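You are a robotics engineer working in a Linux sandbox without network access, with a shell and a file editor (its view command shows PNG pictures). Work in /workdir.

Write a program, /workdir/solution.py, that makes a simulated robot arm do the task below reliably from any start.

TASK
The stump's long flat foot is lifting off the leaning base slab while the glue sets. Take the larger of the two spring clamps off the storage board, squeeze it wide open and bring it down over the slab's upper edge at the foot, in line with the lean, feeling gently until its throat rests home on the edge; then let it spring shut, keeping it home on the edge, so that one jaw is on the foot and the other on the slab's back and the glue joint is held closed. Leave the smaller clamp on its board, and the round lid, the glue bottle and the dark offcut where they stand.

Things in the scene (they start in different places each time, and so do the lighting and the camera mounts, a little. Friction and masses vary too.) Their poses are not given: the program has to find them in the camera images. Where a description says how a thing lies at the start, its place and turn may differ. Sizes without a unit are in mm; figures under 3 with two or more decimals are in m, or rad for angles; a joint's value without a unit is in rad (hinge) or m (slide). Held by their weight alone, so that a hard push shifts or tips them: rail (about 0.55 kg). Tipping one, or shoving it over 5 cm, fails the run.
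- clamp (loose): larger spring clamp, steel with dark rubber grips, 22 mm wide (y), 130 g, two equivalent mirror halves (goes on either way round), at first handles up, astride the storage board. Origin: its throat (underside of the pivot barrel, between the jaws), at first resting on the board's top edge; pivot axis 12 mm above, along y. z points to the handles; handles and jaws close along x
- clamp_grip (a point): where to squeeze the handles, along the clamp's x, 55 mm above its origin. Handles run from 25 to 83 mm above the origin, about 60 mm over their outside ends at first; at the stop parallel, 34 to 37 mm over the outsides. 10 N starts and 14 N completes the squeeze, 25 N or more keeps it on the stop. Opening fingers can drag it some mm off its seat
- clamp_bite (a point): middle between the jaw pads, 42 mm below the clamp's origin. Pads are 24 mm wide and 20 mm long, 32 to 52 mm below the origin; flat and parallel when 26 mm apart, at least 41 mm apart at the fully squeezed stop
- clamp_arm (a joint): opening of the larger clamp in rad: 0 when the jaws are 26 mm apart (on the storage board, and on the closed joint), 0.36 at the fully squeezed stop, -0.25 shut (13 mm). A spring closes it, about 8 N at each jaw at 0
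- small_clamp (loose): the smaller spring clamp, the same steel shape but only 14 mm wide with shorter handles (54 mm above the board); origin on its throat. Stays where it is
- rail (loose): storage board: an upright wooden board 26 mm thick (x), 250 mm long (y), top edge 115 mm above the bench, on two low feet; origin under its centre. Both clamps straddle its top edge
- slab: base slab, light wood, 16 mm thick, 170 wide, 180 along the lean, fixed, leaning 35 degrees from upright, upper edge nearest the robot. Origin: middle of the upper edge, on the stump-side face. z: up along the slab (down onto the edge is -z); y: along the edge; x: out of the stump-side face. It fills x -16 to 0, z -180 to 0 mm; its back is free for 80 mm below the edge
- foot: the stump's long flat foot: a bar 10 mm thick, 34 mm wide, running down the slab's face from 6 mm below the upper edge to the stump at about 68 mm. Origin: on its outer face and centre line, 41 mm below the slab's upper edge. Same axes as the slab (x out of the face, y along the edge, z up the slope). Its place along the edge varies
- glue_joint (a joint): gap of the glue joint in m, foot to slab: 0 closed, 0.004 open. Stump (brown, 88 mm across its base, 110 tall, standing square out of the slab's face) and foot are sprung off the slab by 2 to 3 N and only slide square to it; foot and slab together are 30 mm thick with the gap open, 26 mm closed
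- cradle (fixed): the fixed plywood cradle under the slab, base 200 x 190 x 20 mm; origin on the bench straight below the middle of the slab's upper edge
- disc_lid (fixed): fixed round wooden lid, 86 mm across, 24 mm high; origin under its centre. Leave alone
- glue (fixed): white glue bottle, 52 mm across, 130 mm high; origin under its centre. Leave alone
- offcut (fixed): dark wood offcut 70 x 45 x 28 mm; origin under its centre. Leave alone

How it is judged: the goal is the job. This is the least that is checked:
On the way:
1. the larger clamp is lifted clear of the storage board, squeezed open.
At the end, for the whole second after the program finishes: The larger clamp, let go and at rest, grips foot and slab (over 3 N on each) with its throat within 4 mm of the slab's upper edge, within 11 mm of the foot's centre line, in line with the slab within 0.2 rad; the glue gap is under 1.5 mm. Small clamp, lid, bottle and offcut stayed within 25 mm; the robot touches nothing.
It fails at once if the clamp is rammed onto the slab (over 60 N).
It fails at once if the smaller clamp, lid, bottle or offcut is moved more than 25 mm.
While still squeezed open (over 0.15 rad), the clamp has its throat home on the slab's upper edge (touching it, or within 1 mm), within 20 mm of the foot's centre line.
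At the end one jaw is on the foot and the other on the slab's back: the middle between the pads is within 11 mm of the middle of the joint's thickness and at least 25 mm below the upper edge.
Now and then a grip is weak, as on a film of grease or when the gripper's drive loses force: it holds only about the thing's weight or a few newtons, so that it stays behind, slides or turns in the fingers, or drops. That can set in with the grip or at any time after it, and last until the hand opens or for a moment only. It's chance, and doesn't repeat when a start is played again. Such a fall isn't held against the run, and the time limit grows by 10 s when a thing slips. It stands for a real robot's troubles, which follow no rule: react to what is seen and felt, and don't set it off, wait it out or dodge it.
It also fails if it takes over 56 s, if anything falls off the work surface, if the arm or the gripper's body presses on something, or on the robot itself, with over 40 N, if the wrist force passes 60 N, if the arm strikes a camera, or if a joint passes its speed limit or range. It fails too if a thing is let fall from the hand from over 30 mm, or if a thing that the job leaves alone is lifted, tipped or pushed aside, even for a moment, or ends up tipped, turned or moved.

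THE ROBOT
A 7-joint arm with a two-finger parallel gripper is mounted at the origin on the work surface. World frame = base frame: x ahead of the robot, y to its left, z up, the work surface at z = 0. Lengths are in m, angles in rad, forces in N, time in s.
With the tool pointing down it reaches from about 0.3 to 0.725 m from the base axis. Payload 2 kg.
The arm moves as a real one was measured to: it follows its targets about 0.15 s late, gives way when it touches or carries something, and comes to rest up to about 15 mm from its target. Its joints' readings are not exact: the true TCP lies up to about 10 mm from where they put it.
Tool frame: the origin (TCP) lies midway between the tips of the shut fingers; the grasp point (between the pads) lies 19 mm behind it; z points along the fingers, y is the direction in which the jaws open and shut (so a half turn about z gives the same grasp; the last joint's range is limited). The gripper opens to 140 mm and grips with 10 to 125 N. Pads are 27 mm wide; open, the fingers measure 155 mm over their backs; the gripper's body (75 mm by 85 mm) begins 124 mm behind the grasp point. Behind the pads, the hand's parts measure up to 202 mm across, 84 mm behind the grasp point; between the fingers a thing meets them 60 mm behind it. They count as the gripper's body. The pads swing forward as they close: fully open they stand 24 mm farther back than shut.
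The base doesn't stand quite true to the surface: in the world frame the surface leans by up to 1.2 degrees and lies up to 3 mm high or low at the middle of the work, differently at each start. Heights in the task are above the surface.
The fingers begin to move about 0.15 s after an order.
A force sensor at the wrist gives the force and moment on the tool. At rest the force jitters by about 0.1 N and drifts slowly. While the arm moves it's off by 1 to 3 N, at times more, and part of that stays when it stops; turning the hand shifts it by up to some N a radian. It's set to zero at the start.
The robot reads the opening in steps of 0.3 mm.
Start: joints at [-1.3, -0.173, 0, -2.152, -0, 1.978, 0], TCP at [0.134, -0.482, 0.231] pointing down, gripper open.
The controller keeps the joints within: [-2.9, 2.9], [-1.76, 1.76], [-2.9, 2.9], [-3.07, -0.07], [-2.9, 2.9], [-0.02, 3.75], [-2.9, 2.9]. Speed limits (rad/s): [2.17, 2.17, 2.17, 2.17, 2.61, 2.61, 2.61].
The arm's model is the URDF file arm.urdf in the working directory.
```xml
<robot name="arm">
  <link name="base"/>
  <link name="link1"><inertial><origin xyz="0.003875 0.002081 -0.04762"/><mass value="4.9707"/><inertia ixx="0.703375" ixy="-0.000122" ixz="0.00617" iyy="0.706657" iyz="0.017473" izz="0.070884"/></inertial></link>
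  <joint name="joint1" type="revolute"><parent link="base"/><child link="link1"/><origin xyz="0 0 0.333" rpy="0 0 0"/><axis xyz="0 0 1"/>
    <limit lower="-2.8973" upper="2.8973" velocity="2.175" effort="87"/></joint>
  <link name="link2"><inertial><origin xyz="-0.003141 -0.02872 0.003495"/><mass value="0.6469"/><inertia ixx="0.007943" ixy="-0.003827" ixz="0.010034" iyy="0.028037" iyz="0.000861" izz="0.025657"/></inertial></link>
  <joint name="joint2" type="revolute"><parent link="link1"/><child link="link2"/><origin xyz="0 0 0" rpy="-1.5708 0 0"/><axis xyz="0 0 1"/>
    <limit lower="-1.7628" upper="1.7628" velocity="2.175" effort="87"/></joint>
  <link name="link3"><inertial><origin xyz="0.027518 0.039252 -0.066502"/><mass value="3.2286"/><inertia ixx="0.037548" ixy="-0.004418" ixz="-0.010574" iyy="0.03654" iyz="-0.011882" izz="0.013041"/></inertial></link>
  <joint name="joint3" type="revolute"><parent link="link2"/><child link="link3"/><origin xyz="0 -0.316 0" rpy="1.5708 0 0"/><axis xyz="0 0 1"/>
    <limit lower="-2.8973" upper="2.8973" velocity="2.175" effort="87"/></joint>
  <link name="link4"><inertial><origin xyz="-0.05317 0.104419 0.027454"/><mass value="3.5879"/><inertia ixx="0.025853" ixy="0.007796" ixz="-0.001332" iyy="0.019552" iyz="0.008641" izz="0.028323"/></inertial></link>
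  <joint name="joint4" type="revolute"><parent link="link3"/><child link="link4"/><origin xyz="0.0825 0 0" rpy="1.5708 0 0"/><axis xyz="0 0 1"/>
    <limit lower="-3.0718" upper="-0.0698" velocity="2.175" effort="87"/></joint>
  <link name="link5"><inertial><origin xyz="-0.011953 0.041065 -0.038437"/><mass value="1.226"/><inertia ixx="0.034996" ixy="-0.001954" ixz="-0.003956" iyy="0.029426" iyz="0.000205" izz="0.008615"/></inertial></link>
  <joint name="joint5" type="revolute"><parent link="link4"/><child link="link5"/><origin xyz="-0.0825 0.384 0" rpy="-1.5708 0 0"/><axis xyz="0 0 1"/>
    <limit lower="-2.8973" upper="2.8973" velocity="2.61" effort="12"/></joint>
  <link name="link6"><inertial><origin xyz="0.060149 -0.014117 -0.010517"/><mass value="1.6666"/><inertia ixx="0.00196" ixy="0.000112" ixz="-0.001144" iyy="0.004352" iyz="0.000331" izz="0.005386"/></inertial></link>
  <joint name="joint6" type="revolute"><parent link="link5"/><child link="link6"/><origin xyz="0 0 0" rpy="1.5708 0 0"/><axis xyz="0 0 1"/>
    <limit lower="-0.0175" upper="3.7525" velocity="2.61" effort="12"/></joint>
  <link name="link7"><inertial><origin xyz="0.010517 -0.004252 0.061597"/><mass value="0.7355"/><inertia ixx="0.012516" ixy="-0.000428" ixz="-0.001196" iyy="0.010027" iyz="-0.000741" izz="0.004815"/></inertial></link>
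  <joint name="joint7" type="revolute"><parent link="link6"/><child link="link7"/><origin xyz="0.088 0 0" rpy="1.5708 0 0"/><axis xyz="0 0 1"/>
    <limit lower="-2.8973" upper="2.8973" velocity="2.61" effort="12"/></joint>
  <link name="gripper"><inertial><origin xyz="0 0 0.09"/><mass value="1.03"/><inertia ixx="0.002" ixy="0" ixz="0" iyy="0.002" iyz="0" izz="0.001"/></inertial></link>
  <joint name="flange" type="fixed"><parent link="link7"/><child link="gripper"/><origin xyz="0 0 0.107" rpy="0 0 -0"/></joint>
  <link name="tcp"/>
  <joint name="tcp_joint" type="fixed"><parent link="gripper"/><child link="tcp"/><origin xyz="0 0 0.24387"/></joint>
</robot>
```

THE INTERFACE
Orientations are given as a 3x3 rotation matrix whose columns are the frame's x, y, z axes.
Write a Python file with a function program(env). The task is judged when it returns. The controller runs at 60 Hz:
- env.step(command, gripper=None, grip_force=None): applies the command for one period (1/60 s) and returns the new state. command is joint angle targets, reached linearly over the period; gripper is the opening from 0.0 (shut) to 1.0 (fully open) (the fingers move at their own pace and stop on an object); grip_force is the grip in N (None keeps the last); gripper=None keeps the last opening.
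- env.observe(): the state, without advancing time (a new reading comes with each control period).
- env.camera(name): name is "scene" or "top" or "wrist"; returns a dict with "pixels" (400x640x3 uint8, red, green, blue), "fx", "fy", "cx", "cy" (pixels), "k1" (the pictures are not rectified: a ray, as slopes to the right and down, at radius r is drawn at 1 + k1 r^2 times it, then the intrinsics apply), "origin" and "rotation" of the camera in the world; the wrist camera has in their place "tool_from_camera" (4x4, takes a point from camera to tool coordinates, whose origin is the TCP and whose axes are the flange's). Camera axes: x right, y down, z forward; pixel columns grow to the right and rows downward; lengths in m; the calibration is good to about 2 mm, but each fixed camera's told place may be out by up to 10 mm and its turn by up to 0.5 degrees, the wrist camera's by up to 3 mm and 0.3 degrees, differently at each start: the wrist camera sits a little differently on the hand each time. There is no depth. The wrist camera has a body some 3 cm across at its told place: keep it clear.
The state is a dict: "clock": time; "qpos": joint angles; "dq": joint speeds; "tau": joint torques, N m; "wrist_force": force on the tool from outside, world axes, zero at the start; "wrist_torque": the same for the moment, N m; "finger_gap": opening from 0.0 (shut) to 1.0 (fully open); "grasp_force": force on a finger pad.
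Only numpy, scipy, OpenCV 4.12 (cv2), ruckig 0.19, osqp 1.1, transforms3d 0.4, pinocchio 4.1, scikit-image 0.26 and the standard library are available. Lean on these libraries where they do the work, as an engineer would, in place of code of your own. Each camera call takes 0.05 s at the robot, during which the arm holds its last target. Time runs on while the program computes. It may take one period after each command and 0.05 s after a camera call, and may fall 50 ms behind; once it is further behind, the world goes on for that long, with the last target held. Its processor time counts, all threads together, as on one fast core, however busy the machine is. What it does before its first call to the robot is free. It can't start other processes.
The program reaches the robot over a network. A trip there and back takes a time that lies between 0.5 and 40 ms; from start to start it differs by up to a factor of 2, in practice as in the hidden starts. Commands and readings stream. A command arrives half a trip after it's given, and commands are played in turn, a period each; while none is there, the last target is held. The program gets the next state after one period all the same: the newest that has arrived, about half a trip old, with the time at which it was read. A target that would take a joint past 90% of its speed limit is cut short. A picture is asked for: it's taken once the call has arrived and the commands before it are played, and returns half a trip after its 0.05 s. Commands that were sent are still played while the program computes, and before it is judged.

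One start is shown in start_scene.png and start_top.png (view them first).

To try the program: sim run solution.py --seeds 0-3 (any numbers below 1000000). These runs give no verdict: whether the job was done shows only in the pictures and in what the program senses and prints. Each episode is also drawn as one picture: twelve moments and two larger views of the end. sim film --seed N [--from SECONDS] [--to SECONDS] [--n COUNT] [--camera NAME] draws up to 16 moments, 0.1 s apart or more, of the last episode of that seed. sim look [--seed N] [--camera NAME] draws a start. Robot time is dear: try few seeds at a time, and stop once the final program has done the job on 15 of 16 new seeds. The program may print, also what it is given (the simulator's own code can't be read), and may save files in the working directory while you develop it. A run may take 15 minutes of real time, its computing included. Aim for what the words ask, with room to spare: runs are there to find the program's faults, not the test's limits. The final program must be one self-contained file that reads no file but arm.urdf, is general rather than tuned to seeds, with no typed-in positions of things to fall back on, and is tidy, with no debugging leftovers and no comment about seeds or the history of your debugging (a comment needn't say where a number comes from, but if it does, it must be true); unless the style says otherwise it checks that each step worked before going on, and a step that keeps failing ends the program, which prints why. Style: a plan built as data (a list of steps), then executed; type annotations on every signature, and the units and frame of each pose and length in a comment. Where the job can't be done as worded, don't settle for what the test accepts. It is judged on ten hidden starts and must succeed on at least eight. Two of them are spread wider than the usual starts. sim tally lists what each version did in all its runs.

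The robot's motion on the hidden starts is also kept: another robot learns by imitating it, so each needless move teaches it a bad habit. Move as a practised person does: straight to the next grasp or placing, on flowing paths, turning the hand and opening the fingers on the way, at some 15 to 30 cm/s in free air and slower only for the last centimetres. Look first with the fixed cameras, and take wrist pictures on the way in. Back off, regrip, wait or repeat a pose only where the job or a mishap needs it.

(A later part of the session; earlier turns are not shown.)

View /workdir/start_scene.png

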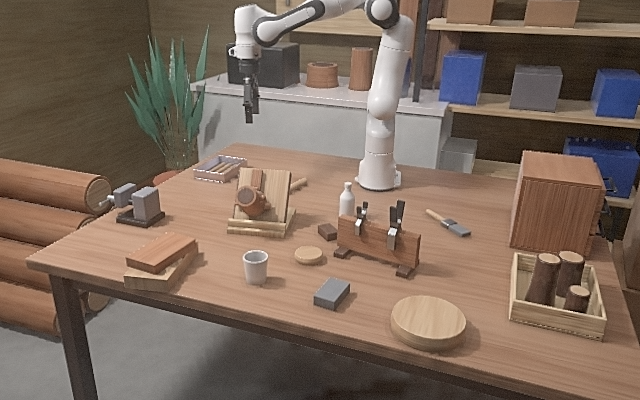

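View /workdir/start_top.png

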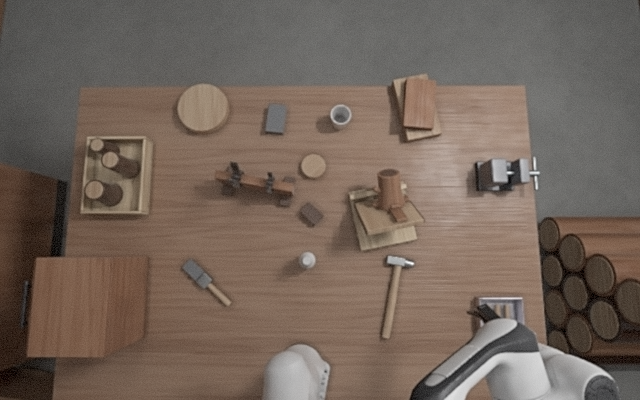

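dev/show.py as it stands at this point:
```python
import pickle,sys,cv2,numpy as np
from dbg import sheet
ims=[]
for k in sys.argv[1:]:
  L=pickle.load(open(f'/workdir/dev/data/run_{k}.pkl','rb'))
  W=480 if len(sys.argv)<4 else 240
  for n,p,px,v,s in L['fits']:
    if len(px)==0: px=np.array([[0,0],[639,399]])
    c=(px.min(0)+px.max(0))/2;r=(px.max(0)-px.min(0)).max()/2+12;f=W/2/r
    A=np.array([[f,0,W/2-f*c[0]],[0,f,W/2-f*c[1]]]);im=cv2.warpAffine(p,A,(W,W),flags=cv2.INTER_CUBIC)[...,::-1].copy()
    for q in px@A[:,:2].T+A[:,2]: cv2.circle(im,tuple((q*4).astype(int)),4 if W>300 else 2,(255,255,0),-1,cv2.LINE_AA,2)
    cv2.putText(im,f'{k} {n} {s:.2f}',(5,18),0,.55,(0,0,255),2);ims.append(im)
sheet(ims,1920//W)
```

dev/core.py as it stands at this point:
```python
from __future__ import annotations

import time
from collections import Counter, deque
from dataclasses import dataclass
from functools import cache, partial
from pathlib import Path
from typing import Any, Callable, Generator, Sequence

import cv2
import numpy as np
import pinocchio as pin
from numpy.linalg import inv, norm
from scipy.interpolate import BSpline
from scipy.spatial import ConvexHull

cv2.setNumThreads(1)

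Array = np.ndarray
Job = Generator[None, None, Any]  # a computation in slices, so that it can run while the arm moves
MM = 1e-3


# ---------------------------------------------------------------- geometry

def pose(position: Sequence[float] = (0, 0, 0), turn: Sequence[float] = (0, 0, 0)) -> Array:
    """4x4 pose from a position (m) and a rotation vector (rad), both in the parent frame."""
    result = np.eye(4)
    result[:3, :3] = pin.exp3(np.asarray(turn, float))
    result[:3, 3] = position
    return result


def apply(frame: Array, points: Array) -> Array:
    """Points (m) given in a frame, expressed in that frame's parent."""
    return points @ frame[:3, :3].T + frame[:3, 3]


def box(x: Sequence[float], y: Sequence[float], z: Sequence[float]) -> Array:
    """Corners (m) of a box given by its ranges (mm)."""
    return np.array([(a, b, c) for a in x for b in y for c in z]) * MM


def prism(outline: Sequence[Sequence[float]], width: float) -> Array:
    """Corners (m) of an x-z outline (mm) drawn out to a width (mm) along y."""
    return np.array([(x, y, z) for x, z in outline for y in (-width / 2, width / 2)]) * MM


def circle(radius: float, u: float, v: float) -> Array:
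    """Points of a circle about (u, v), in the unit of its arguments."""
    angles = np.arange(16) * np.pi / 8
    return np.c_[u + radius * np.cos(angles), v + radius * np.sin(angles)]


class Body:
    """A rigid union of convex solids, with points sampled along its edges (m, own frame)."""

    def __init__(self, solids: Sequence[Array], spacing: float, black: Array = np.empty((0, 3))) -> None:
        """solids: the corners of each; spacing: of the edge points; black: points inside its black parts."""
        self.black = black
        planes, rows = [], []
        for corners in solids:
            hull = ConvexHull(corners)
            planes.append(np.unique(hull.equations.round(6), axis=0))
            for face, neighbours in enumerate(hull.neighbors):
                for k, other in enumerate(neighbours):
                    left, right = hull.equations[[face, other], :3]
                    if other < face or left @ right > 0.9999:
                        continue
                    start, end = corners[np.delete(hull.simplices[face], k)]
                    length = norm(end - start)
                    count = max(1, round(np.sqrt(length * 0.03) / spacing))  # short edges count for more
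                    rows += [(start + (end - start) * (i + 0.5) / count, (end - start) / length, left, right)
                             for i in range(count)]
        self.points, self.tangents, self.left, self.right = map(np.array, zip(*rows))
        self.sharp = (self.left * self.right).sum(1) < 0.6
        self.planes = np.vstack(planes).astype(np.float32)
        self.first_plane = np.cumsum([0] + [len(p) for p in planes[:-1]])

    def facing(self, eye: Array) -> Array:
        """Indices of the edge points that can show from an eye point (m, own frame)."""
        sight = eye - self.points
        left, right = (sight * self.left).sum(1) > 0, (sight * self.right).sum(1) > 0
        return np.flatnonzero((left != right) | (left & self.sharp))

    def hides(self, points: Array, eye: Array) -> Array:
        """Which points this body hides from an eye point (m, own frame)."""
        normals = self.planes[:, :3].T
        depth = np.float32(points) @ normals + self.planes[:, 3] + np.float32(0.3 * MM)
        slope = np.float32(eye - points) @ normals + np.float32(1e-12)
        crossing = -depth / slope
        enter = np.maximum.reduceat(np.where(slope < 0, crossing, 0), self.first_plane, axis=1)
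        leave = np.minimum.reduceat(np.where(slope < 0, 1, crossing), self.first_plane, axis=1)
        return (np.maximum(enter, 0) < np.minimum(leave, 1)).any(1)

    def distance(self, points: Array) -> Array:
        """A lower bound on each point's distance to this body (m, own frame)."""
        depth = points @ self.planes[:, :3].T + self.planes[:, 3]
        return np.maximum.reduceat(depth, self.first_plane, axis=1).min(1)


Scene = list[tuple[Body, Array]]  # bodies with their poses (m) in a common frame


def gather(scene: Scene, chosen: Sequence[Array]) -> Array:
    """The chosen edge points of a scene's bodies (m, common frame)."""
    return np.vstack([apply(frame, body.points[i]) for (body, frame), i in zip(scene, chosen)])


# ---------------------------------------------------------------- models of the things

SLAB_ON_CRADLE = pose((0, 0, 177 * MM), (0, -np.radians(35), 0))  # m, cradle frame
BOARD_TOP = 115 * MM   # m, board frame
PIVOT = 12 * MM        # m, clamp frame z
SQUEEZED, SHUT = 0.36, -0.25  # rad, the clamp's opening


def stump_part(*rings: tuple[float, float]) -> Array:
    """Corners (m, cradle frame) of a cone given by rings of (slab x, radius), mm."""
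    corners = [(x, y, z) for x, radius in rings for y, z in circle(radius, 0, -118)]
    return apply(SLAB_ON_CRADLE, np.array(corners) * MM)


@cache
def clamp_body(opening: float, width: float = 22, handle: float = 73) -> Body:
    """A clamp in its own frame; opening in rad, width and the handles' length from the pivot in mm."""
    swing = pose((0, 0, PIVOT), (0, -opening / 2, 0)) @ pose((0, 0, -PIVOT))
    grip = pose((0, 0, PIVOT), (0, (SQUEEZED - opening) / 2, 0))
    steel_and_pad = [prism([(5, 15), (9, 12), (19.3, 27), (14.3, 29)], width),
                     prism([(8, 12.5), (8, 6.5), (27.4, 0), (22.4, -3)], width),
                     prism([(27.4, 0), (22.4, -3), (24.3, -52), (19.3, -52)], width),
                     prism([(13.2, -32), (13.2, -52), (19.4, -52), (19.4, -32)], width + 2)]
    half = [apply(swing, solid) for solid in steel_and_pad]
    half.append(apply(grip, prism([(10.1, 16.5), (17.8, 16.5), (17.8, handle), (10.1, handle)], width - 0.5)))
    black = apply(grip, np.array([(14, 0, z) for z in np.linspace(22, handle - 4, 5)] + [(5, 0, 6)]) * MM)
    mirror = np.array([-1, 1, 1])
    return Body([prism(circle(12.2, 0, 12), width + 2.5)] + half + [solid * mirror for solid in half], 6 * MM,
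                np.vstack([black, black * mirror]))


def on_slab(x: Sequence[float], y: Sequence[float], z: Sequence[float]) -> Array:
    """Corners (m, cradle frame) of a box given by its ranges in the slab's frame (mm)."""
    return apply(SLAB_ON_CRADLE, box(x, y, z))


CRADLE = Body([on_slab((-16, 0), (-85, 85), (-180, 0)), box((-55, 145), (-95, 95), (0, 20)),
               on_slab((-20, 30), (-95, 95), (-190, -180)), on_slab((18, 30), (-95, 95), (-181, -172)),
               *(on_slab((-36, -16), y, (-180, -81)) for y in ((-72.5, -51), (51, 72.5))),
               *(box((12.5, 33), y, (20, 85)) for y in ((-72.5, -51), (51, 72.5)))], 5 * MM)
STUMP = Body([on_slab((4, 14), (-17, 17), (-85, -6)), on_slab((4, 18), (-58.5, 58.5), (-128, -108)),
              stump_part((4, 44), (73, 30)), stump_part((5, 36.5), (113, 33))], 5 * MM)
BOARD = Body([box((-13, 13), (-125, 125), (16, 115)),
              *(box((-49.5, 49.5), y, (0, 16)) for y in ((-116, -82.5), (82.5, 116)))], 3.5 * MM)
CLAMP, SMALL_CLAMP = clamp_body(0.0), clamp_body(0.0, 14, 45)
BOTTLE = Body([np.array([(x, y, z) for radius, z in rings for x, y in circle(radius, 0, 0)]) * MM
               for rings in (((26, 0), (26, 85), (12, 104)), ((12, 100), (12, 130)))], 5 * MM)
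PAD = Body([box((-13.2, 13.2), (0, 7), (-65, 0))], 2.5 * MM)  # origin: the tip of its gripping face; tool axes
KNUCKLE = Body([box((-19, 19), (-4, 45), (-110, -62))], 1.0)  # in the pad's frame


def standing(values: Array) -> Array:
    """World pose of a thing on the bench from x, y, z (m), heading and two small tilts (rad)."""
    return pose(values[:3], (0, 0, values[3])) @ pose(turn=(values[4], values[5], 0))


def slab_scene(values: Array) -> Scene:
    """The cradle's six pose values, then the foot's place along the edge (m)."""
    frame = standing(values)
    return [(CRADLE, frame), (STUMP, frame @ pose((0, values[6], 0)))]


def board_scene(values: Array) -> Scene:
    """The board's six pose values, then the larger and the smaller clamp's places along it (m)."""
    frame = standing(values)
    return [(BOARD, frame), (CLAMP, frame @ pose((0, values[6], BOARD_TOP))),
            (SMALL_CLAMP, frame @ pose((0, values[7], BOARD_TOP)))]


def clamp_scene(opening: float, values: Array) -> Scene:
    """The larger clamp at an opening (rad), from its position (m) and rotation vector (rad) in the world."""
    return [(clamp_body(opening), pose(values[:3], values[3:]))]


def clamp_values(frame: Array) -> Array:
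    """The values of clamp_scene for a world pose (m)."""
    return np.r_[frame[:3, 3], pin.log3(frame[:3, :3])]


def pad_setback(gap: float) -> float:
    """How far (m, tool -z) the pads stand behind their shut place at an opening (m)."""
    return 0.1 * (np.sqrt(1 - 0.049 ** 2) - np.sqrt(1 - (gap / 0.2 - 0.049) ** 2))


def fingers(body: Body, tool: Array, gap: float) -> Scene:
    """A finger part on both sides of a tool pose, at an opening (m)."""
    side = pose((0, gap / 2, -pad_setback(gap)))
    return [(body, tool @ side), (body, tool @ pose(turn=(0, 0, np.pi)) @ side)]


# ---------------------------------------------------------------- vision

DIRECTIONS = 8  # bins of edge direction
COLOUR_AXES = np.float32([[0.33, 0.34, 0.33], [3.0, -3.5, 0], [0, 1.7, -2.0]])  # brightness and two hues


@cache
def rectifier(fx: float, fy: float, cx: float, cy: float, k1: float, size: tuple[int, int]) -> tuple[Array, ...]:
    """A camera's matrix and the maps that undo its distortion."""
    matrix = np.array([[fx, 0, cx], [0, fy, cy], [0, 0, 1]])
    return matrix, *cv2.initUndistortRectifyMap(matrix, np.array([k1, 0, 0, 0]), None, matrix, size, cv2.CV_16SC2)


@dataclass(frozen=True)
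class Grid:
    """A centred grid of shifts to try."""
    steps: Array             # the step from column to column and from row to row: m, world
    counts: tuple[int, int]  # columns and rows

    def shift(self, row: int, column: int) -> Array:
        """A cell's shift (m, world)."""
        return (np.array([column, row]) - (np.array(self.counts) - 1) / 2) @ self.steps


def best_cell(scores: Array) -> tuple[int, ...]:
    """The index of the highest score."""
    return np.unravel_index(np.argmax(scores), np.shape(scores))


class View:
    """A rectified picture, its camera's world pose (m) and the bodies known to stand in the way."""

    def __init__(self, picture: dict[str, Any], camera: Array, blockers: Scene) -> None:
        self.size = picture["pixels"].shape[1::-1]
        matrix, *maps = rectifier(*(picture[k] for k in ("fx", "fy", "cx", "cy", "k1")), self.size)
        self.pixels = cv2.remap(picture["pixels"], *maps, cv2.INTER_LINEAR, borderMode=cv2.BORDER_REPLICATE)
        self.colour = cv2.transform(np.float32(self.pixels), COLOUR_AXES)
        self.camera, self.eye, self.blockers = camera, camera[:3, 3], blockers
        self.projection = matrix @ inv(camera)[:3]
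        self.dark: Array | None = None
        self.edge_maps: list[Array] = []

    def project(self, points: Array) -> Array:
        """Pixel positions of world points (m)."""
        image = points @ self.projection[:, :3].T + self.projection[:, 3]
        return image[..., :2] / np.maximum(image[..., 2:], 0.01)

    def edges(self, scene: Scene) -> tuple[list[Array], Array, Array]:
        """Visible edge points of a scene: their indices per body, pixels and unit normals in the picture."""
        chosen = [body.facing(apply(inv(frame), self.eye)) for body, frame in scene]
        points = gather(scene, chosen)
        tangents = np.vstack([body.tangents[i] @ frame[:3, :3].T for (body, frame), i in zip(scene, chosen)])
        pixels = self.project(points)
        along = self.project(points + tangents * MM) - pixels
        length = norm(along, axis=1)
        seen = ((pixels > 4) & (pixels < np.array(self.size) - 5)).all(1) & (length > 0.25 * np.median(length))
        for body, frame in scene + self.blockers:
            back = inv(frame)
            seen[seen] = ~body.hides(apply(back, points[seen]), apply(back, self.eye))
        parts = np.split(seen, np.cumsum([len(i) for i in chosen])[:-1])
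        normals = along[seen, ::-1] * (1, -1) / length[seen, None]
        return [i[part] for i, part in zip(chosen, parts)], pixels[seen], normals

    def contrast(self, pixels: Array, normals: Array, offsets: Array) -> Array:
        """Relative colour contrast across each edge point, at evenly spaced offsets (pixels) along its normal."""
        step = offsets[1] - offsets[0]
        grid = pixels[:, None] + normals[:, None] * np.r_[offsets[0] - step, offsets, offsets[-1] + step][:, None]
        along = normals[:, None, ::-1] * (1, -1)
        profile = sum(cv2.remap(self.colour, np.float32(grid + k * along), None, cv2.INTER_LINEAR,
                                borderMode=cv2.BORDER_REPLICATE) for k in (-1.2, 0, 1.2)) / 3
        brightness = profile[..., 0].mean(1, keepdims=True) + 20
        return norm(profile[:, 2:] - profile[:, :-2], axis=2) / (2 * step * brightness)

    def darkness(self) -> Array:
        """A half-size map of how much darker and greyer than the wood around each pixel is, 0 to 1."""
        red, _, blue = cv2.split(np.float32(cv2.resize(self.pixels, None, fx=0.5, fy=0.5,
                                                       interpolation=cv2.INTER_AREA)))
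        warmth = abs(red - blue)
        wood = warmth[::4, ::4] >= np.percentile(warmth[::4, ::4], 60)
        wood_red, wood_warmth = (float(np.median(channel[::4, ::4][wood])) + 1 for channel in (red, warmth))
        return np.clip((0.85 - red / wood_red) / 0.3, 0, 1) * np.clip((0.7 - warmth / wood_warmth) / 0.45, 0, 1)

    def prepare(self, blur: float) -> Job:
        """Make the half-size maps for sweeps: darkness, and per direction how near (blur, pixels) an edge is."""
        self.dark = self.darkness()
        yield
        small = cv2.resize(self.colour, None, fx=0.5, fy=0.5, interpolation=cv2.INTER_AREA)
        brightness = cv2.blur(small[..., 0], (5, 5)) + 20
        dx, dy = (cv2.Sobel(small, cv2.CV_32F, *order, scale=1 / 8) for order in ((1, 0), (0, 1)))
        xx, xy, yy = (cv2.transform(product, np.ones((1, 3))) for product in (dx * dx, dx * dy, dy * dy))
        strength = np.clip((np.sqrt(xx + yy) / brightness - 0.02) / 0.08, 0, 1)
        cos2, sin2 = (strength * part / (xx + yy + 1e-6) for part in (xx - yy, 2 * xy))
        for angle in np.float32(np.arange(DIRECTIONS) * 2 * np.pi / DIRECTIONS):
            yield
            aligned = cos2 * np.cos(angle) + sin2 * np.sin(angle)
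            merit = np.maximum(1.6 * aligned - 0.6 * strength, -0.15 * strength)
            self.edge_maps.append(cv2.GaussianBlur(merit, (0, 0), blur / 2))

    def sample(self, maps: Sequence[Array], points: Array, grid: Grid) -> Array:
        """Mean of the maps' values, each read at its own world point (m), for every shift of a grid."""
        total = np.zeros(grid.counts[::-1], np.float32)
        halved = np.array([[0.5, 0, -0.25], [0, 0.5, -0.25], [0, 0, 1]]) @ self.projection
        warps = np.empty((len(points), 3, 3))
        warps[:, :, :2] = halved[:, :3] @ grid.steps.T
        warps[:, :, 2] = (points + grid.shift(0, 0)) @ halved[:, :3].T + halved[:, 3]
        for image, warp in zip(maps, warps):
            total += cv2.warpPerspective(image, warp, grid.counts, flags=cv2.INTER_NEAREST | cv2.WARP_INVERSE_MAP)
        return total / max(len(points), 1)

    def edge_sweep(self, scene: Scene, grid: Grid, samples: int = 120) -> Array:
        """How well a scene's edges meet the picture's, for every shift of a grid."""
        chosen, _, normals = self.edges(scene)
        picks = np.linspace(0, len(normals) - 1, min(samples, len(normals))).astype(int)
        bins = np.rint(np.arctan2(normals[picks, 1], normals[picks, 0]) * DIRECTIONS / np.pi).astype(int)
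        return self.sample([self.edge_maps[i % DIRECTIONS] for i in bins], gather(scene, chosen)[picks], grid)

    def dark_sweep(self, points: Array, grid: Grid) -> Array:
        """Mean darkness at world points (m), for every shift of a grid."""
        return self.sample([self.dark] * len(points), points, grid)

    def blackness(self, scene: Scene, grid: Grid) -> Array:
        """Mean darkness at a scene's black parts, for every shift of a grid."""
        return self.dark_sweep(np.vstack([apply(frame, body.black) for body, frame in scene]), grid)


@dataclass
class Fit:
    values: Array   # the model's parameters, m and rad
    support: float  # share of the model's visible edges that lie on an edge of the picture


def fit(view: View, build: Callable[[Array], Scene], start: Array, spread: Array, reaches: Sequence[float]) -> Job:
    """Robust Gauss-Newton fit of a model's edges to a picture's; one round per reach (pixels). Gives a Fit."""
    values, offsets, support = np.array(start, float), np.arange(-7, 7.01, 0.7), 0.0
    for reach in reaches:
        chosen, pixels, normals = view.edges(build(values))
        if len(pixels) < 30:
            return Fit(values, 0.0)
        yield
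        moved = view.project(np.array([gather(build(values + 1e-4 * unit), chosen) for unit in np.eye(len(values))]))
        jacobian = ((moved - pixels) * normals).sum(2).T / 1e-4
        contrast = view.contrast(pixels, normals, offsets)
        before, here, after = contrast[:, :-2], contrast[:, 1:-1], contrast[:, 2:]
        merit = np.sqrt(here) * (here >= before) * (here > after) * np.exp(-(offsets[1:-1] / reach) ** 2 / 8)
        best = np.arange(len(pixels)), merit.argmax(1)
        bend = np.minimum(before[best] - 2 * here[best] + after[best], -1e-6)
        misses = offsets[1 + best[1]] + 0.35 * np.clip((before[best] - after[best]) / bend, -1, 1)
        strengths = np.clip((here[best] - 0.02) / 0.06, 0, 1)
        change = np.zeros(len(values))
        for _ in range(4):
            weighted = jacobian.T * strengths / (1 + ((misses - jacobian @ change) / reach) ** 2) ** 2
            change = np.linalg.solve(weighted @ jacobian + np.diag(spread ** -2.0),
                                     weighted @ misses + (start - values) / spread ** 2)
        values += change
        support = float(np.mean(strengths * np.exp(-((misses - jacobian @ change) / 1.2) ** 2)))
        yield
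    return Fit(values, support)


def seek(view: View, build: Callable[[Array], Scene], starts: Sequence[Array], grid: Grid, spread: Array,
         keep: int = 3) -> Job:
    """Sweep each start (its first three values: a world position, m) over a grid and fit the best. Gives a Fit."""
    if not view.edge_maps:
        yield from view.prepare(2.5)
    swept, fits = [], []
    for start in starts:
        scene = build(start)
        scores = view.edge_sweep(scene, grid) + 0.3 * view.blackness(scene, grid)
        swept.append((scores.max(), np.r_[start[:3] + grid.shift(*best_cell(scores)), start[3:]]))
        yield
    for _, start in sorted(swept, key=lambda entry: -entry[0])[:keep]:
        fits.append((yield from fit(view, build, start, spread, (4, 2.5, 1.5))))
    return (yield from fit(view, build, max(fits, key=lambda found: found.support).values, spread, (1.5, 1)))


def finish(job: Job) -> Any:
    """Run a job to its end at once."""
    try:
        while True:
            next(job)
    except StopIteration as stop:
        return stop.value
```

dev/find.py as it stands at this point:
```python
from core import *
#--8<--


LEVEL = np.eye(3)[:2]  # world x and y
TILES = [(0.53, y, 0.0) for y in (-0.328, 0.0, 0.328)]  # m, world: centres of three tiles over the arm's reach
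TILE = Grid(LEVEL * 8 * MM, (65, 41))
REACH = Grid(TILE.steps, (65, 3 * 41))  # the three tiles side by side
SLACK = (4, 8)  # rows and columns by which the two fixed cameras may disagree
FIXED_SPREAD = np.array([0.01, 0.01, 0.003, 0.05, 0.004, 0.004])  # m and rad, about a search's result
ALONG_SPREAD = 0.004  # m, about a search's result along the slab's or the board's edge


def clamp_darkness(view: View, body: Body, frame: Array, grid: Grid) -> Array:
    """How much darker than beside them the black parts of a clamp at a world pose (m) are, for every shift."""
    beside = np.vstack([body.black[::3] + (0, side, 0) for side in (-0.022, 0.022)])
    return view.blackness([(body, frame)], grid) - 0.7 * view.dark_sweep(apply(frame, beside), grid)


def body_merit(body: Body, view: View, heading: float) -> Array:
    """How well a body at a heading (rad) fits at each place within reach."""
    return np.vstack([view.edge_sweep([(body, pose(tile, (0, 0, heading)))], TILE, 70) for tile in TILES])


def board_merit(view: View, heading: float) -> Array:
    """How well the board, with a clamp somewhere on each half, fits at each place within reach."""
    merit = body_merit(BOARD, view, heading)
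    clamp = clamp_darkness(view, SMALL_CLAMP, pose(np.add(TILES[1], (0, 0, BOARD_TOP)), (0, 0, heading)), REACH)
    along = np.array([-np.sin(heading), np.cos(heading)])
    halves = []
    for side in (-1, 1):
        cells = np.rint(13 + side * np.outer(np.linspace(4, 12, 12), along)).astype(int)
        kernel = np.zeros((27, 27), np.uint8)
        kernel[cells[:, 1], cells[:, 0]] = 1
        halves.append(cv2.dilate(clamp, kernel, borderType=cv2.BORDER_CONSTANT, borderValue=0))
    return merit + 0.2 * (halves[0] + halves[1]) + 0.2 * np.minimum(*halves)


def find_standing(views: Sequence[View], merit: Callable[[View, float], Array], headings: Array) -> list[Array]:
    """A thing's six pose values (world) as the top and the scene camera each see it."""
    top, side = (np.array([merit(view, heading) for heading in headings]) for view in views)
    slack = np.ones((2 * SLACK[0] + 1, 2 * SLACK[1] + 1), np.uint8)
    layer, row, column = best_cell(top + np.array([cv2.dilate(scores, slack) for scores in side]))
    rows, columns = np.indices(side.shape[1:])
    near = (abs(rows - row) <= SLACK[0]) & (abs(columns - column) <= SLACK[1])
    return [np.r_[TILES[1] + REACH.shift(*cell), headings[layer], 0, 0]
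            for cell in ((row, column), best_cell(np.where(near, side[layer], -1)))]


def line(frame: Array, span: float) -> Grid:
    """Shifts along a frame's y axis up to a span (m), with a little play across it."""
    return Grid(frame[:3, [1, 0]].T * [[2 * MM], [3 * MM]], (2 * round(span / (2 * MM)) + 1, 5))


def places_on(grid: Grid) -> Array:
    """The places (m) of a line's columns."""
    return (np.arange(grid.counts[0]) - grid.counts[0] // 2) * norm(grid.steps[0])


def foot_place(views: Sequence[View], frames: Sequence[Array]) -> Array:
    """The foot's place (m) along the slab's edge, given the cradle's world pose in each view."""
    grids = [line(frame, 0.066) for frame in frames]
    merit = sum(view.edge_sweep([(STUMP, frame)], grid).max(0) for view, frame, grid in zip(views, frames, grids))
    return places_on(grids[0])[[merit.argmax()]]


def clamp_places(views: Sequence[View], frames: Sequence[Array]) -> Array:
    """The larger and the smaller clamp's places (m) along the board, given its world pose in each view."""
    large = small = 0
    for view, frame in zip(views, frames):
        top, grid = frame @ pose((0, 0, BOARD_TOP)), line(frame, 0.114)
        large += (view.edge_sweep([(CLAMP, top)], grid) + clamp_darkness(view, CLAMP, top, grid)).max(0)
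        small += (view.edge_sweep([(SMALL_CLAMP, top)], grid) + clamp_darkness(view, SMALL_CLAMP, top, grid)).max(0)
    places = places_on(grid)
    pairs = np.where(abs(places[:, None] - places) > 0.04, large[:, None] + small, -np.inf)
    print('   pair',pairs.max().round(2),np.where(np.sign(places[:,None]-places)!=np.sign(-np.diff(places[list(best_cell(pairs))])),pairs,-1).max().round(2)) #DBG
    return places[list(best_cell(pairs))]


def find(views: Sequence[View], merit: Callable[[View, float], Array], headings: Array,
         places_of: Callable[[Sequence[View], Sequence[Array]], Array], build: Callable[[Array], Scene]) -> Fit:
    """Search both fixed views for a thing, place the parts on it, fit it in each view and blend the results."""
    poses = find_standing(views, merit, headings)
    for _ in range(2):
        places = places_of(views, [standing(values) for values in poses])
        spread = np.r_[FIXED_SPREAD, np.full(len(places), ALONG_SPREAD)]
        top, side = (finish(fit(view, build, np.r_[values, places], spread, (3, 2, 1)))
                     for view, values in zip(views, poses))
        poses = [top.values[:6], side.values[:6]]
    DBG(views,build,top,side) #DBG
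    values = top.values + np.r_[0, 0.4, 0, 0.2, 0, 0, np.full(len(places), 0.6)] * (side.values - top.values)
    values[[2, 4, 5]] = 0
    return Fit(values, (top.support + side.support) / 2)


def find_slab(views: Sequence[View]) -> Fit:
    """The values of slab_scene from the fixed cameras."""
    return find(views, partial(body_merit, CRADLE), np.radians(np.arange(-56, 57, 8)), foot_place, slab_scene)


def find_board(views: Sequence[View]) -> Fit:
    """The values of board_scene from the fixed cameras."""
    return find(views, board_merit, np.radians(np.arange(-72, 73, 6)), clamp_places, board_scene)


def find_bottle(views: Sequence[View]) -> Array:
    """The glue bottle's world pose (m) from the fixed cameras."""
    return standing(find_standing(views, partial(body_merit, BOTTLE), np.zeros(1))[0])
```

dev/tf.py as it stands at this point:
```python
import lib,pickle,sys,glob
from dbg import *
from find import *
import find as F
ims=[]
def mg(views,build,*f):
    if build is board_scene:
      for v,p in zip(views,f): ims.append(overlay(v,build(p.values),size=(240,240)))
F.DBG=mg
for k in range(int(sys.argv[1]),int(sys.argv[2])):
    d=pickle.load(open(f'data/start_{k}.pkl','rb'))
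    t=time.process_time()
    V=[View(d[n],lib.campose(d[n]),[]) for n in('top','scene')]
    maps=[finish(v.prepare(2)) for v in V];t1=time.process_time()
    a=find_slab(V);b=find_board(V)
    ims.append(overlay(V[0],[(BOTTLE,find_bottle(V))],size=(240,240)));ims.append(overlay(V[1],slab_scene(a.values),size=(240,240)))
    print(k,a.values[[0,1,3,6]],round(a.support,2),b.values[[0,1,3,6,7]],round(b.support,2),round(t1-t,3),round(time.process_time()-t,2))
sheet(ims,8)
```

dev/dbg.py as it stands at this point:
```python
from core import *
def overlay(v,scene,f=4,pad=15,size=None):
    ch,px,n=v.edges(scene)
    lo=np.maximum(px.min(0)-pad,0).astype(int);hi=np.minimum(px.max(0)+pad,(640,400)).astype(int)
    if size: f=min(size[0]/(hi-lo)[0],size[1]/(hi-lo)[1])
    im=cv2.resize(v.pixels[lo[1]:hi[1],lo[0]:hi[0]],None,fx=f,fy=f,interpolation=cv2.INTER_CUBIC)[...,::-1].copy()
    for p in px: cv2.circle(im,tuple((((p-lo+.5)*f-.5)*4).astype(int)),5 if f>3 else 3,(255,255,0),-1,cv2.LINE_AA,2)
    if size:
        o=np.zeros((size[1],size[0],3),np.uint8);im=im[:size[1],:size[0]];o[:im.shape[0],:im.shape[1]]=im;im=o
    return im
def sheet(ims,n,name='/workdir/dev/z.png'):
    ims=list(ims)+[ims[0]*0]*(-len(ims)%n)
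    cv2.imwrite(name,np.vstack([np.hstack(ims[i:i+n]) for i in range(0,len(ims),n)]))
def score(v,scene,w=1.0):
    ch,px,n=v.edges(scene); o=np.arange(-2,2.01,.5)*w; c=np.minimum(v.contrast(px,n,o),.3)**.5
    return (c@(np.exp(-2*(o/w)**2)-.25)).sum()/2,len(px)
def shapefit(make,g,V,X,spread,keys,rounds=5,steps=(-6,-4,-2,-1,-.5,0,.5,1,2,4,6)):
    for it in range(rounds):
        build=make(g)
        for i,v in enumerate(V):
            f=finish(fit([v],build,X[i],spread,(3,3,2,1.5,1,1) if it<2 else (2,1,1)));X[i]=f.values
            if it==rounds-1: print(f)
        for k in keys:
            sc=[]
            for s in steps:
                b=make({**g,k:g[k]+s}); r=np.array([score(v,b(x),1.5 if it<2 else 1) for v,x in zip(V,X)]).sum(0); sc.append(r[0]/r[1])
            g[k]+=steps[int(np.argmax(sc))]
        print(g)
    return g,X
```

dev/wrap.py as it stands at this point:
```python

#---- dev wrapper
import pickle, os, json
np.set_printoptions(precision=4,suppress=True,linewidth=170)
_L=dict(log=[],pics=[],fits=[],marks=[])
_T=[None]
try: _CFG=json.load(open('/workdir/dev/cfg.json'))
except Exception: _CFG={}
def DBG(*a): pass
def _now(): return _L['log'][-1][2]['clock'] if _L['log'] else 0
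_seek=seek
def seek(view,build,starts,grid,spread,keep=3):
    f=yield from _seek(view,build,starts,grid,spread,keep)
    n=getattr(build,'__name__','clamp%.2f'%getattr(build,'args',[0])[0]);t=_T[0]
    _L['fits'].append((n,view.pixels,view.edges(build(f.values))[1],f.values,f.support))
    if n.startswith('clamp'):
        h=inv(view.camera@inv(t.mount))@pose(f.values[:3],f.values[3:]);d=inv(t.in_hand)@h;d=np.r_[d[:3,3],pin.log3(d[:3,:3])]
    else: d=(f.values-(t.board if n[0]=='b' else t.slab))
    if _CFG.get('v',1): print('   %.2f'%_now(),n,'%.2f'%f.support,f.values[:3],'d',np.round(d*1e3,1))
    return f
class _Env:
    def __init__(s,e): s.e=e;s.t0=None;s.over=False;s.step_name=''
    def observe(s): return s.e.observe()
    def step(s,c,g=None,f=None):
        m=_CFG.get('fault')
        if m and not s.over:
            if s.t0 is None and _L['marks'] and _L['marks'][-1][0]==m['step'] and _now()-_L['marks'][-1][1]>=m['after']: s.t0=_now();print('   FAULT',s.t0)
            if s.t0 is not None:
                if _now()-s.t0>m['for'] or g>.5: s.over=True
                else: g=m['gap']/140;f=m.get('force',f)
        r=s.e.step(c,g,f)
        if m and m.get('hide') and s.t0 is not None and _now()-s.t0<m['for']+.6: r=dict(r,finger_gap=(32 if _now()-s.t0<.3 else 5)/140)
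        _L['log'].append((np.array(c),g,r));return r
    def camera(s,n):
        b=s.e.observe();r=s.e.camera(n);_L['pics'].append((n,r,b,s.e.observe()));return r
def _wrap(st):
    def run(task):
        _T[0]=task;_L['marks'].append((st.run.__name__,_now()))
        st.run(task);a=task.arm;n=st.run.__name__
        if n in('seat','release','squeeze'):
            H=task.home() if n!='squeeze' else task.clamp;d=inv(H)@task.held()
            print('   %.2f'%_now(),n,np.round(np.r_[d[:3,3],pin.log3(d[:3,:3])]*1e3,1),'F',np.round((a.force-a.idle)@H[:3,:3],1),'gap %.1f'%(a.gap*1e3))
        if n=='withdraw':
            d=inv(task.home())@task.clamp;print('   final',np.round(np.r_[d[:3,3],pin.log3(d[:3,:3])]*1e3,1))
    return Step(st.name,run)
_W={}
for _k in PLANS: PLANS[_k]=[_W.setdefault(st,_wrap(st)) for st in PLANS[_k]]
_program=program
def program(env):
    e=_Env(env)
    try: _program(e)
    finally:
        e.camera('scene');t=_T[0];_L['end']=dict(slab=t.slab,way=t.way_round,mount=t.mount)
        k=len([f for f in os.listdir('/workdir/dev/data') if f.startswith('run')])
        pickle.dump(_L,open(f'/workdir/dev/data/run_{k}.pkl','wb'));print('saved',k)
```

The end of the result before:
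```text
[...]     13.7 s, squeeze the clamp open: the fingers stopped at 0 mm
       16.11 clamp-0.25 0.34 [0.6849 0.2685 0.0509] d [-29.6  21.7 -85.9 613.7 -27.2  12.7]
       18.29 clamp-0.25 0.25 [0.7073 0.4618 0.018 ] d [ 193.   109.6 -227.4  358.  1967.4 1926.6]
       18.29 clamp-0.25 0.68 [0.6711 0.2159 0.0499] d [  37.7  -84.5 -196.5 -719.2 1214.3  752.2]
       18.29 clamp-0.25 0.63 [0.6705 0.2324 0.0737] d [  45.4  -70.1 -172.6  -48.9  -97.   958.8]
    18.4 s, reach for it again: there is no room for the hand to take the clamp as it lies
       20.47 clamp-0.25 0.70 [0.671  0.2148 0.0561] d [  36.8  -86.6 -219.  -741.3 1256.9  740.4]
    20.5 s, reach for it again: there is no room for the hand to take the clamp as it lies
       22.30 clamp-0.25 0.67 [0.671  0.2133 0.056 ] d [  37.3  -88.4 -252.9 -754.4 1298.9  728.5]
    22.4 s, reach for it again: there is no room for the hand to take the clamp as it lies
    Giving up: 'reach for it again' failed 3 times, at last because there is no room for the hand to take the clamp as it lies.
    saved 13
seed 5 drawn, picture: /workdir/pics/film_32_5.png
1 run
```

```bash
cd /workdir/dev; python3 show.py 13; python3 - <<'E'
import pickle,cv2,numpy as np
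L=pickle.load(open('data/run_13.pkl','rb'));a=cv2.imread('z.png')
cv2.imwrite('z.png',np.vstack([a[:960],np.hstack([L['pics'][i][1]['pixels'][...,::-1] for i in(5,8,-1)])]))
E
```

View /workdir/dev/z.png

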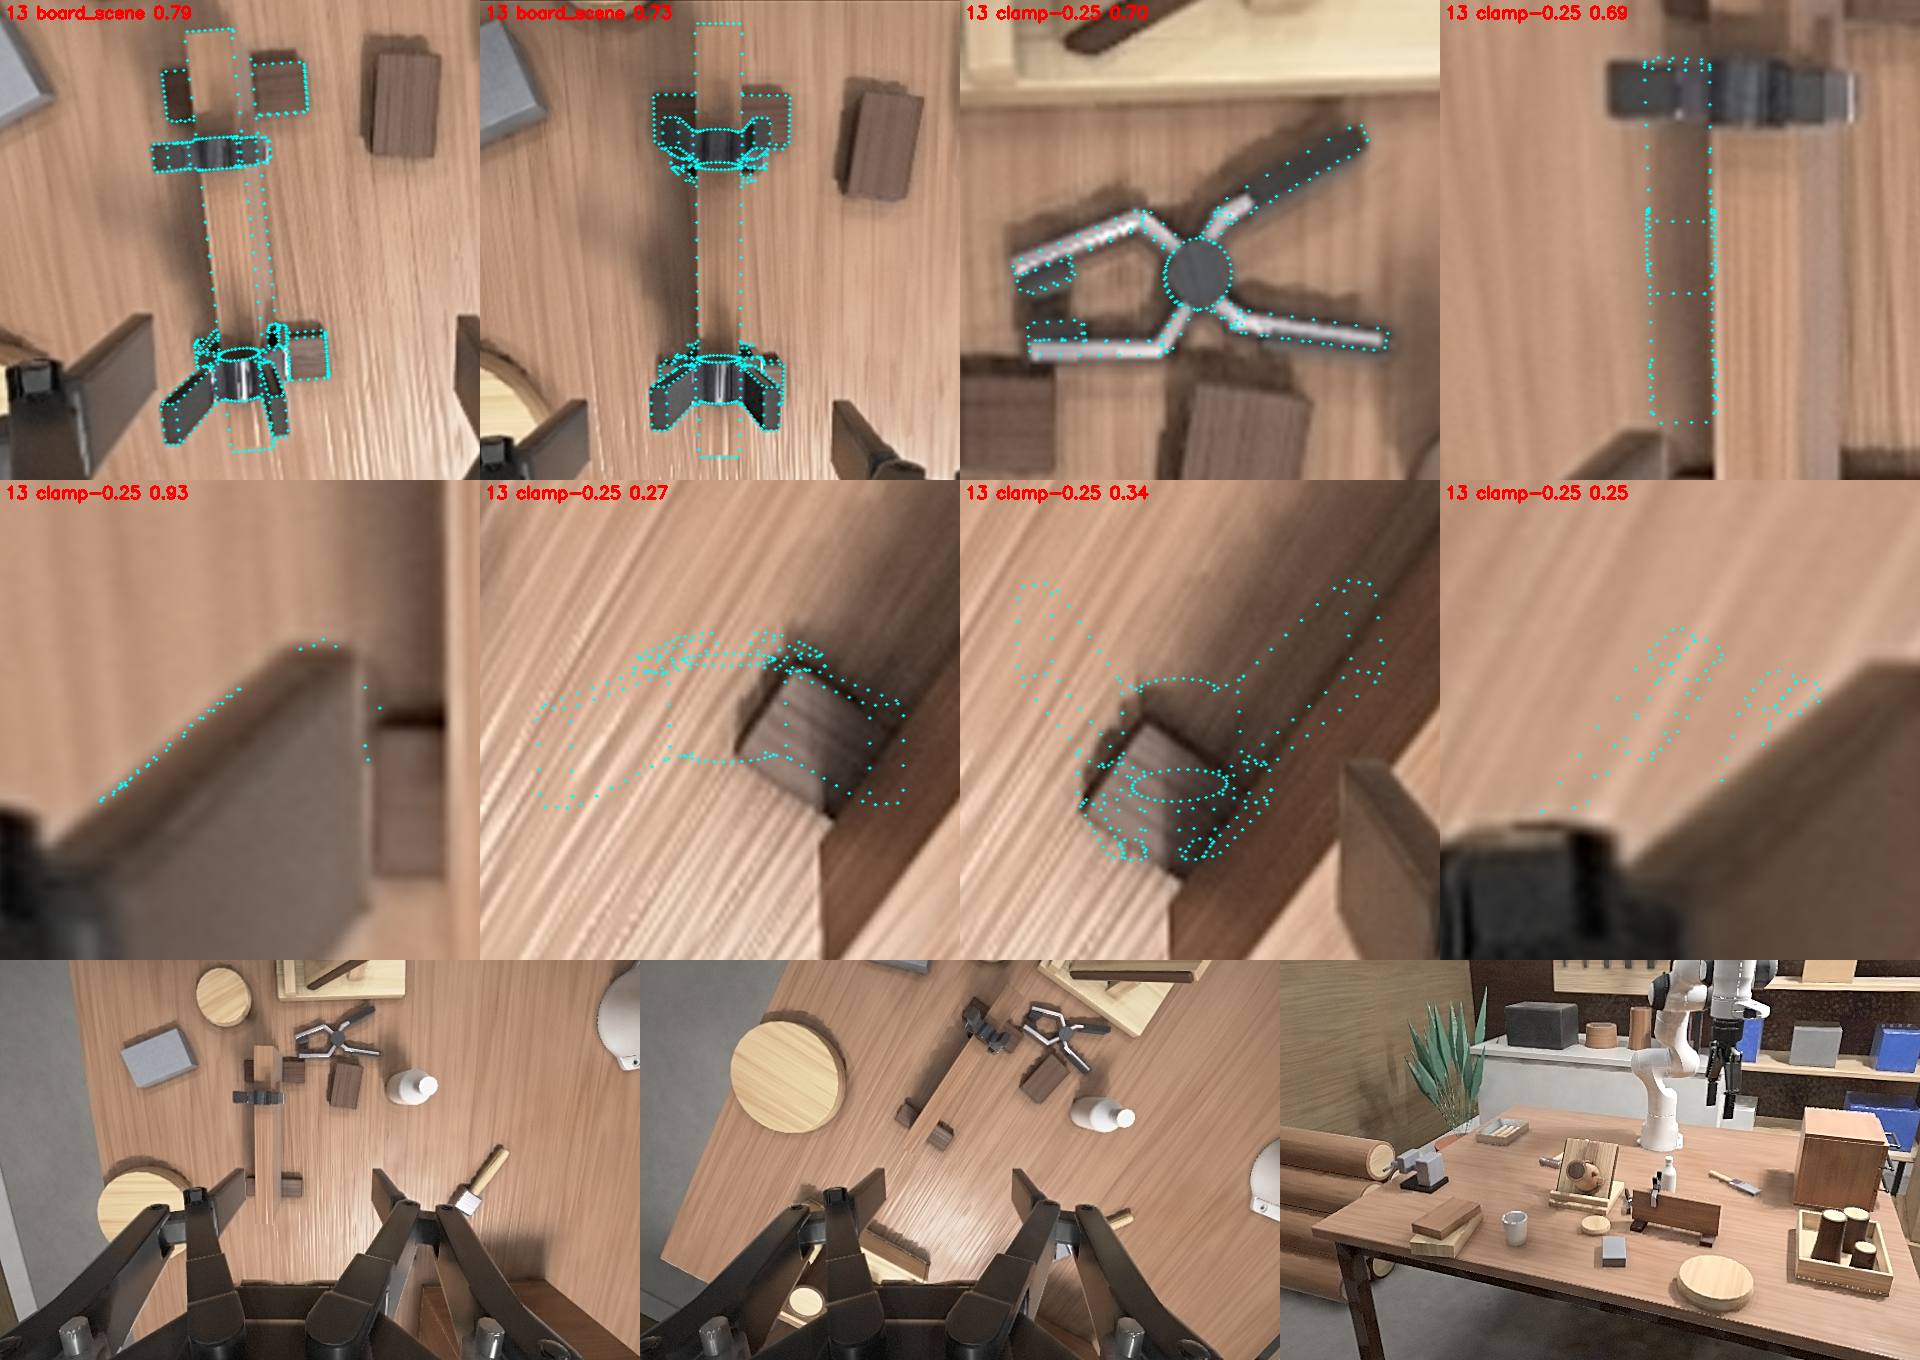

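```bash
cd /workdir/dev; export OMP_NUM_THREADS=1 OPENBLAS_NUM_THREADS=1; python3 - <<'E'
s=open('core.py').read()
s=s.replace("        self.black = black\n","        self.solids, self.black = solids, black\n")
s=s.replace('''    def edges(self, scene: Scene) -> tuple[list[Array], Array, Array]:
        """Visible edge points of a scene: their indices per body, pixels and unit normals in the picture."""''','''    def edges(self, scene: Scene, blockers: Scene) -> tuple[list[Array], Array, Array]:
        """A scene's edge points that show past blockers: indices per body, pixels and unit normals in the picture."""''').replace("scene + self.blockers:","scene + blockers:")
s=s.replace("view.edges(build(values))","view.edges(build(values), view.blockers)").replace("self.edges(scene)","self.edges(scene, [])")
s=s.replace("        self.dark = self.darkness()\n        yield\n","        self.dark = self.darkness()\n        self.free = np.ones_like(self.dark)\n        self.blank(self.blockers)\n        yield\n")
s=s.replace("            self.edge_maps.append(cv2.GaussianBlur(merit, (0, 0), blur / 2))\n","""            self.edge_maps.append(cv2.GaussianBlur(merit * self.free, (0, 0), blur / 2))
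""")
s=s.replace('''        self.dark = self.darkness()
        self.free = np.ones_like(self.dark)
        self.blank(self.blockers)
''','''        free = self.free_of_blockers()
        self.dark = self.darkness() * free
''').replace("merit * self.free","merit * free")
s=s.replace('''    def prepare(self''','''    def free_of_blockers(self) -> Array:
        """A half-size map that is 0 on and just around the blockers, and 1 elsewhere."""
        free = np.ones((self.size[1] // 2, self.size[0] // 2), np.float32)
        for body, frame in self.blockers:
            for solid in body.solids:
                cv2.fillConvexPoly(free, cv2.convexHull(np.int32(np.rint(self.project(apply(frame, solid)) / 2))), 0)
        return cv2.erode(free, np.ones((2, 2), np.uint8))

    def prepare(self''')
s=s.replace("KNUCKLE = Body([box((-19, 19), (-4, 45), (-110, -62))], 1.0)","KNUCKLE = Body([box((-19, 19), (-4, 45), (-110, -62)), box((-19, 19), (-15, 70), (-150, -95))], 1.0)")
s=s.replace("PAD = Body(","""LID = Body([np.array([(x, y, z) for z in (0, 24) for x, y in circle(43, 0, 0)]) * MM], 5 * MM)
OFFCUT = Body([box((-35, 35), (-22.5, 22.5), (0, 28))], 5 * MM)
PAD = Body(""")
open('core.py','w').write(s)
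s=open('find.py').read()
s=s[:s.index('def find_bottle')]+'''def find_bystanders(views: Sequence[View]) -> Scene:
    """The bottle, the lid and the offcut with their world poses (m), from the fixed cameras."""
    def offcut_merit(view: View, heading: float) -> Array:
        top = np.array([(x, y, 28 * MM) for x, y in circle(12 * MM, *TILES[1][:2])[::4]])
        return body_merit(OFFCUT, view, heading) + 0.3 * view.dark_sweep(top, REACH)

    return [(body, standing(find_standing(views, merit, np.arange(turns) * np.pi / turns)[0]))
            for body, merit, turns in ((BOTTLE, partial(body_merit, BOTTLE), 1), (LID, partial(body_merit, LID), 1),
                                       (OFFCUT, offcut_merit, 12))]
'''
open('find.py','w').write(s)
s=open('tf.py').read()
import re
s=s.replace("ims.append(overlay(V[0],[(BOTTLE,find_bottle(V))],size=(240,240)));ims.append(overlay(V[1],slab_scene(a.values),size=(240,240)))","ims.append(overlay(V[0],find_bystanders(V)+slab_scene(a.values)+board_scene(b.values),size=(480,300)))").replace("if build is board_scene:","if 0:").replace("sheet(ims,8)","sheet(ims,4)")
open('tf.py','w').write(s)
E
sed -i 's/v.edges(scene)/v.edges(scene,v.blockers)/' dbg.py; sed -i 's/view.edges(build(f.values))/view.edges(build(f.values),view.blockers)/' wrap.py; python3 tf.py 0 16 >/dev/null
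```

View /workdir/dev/z.png

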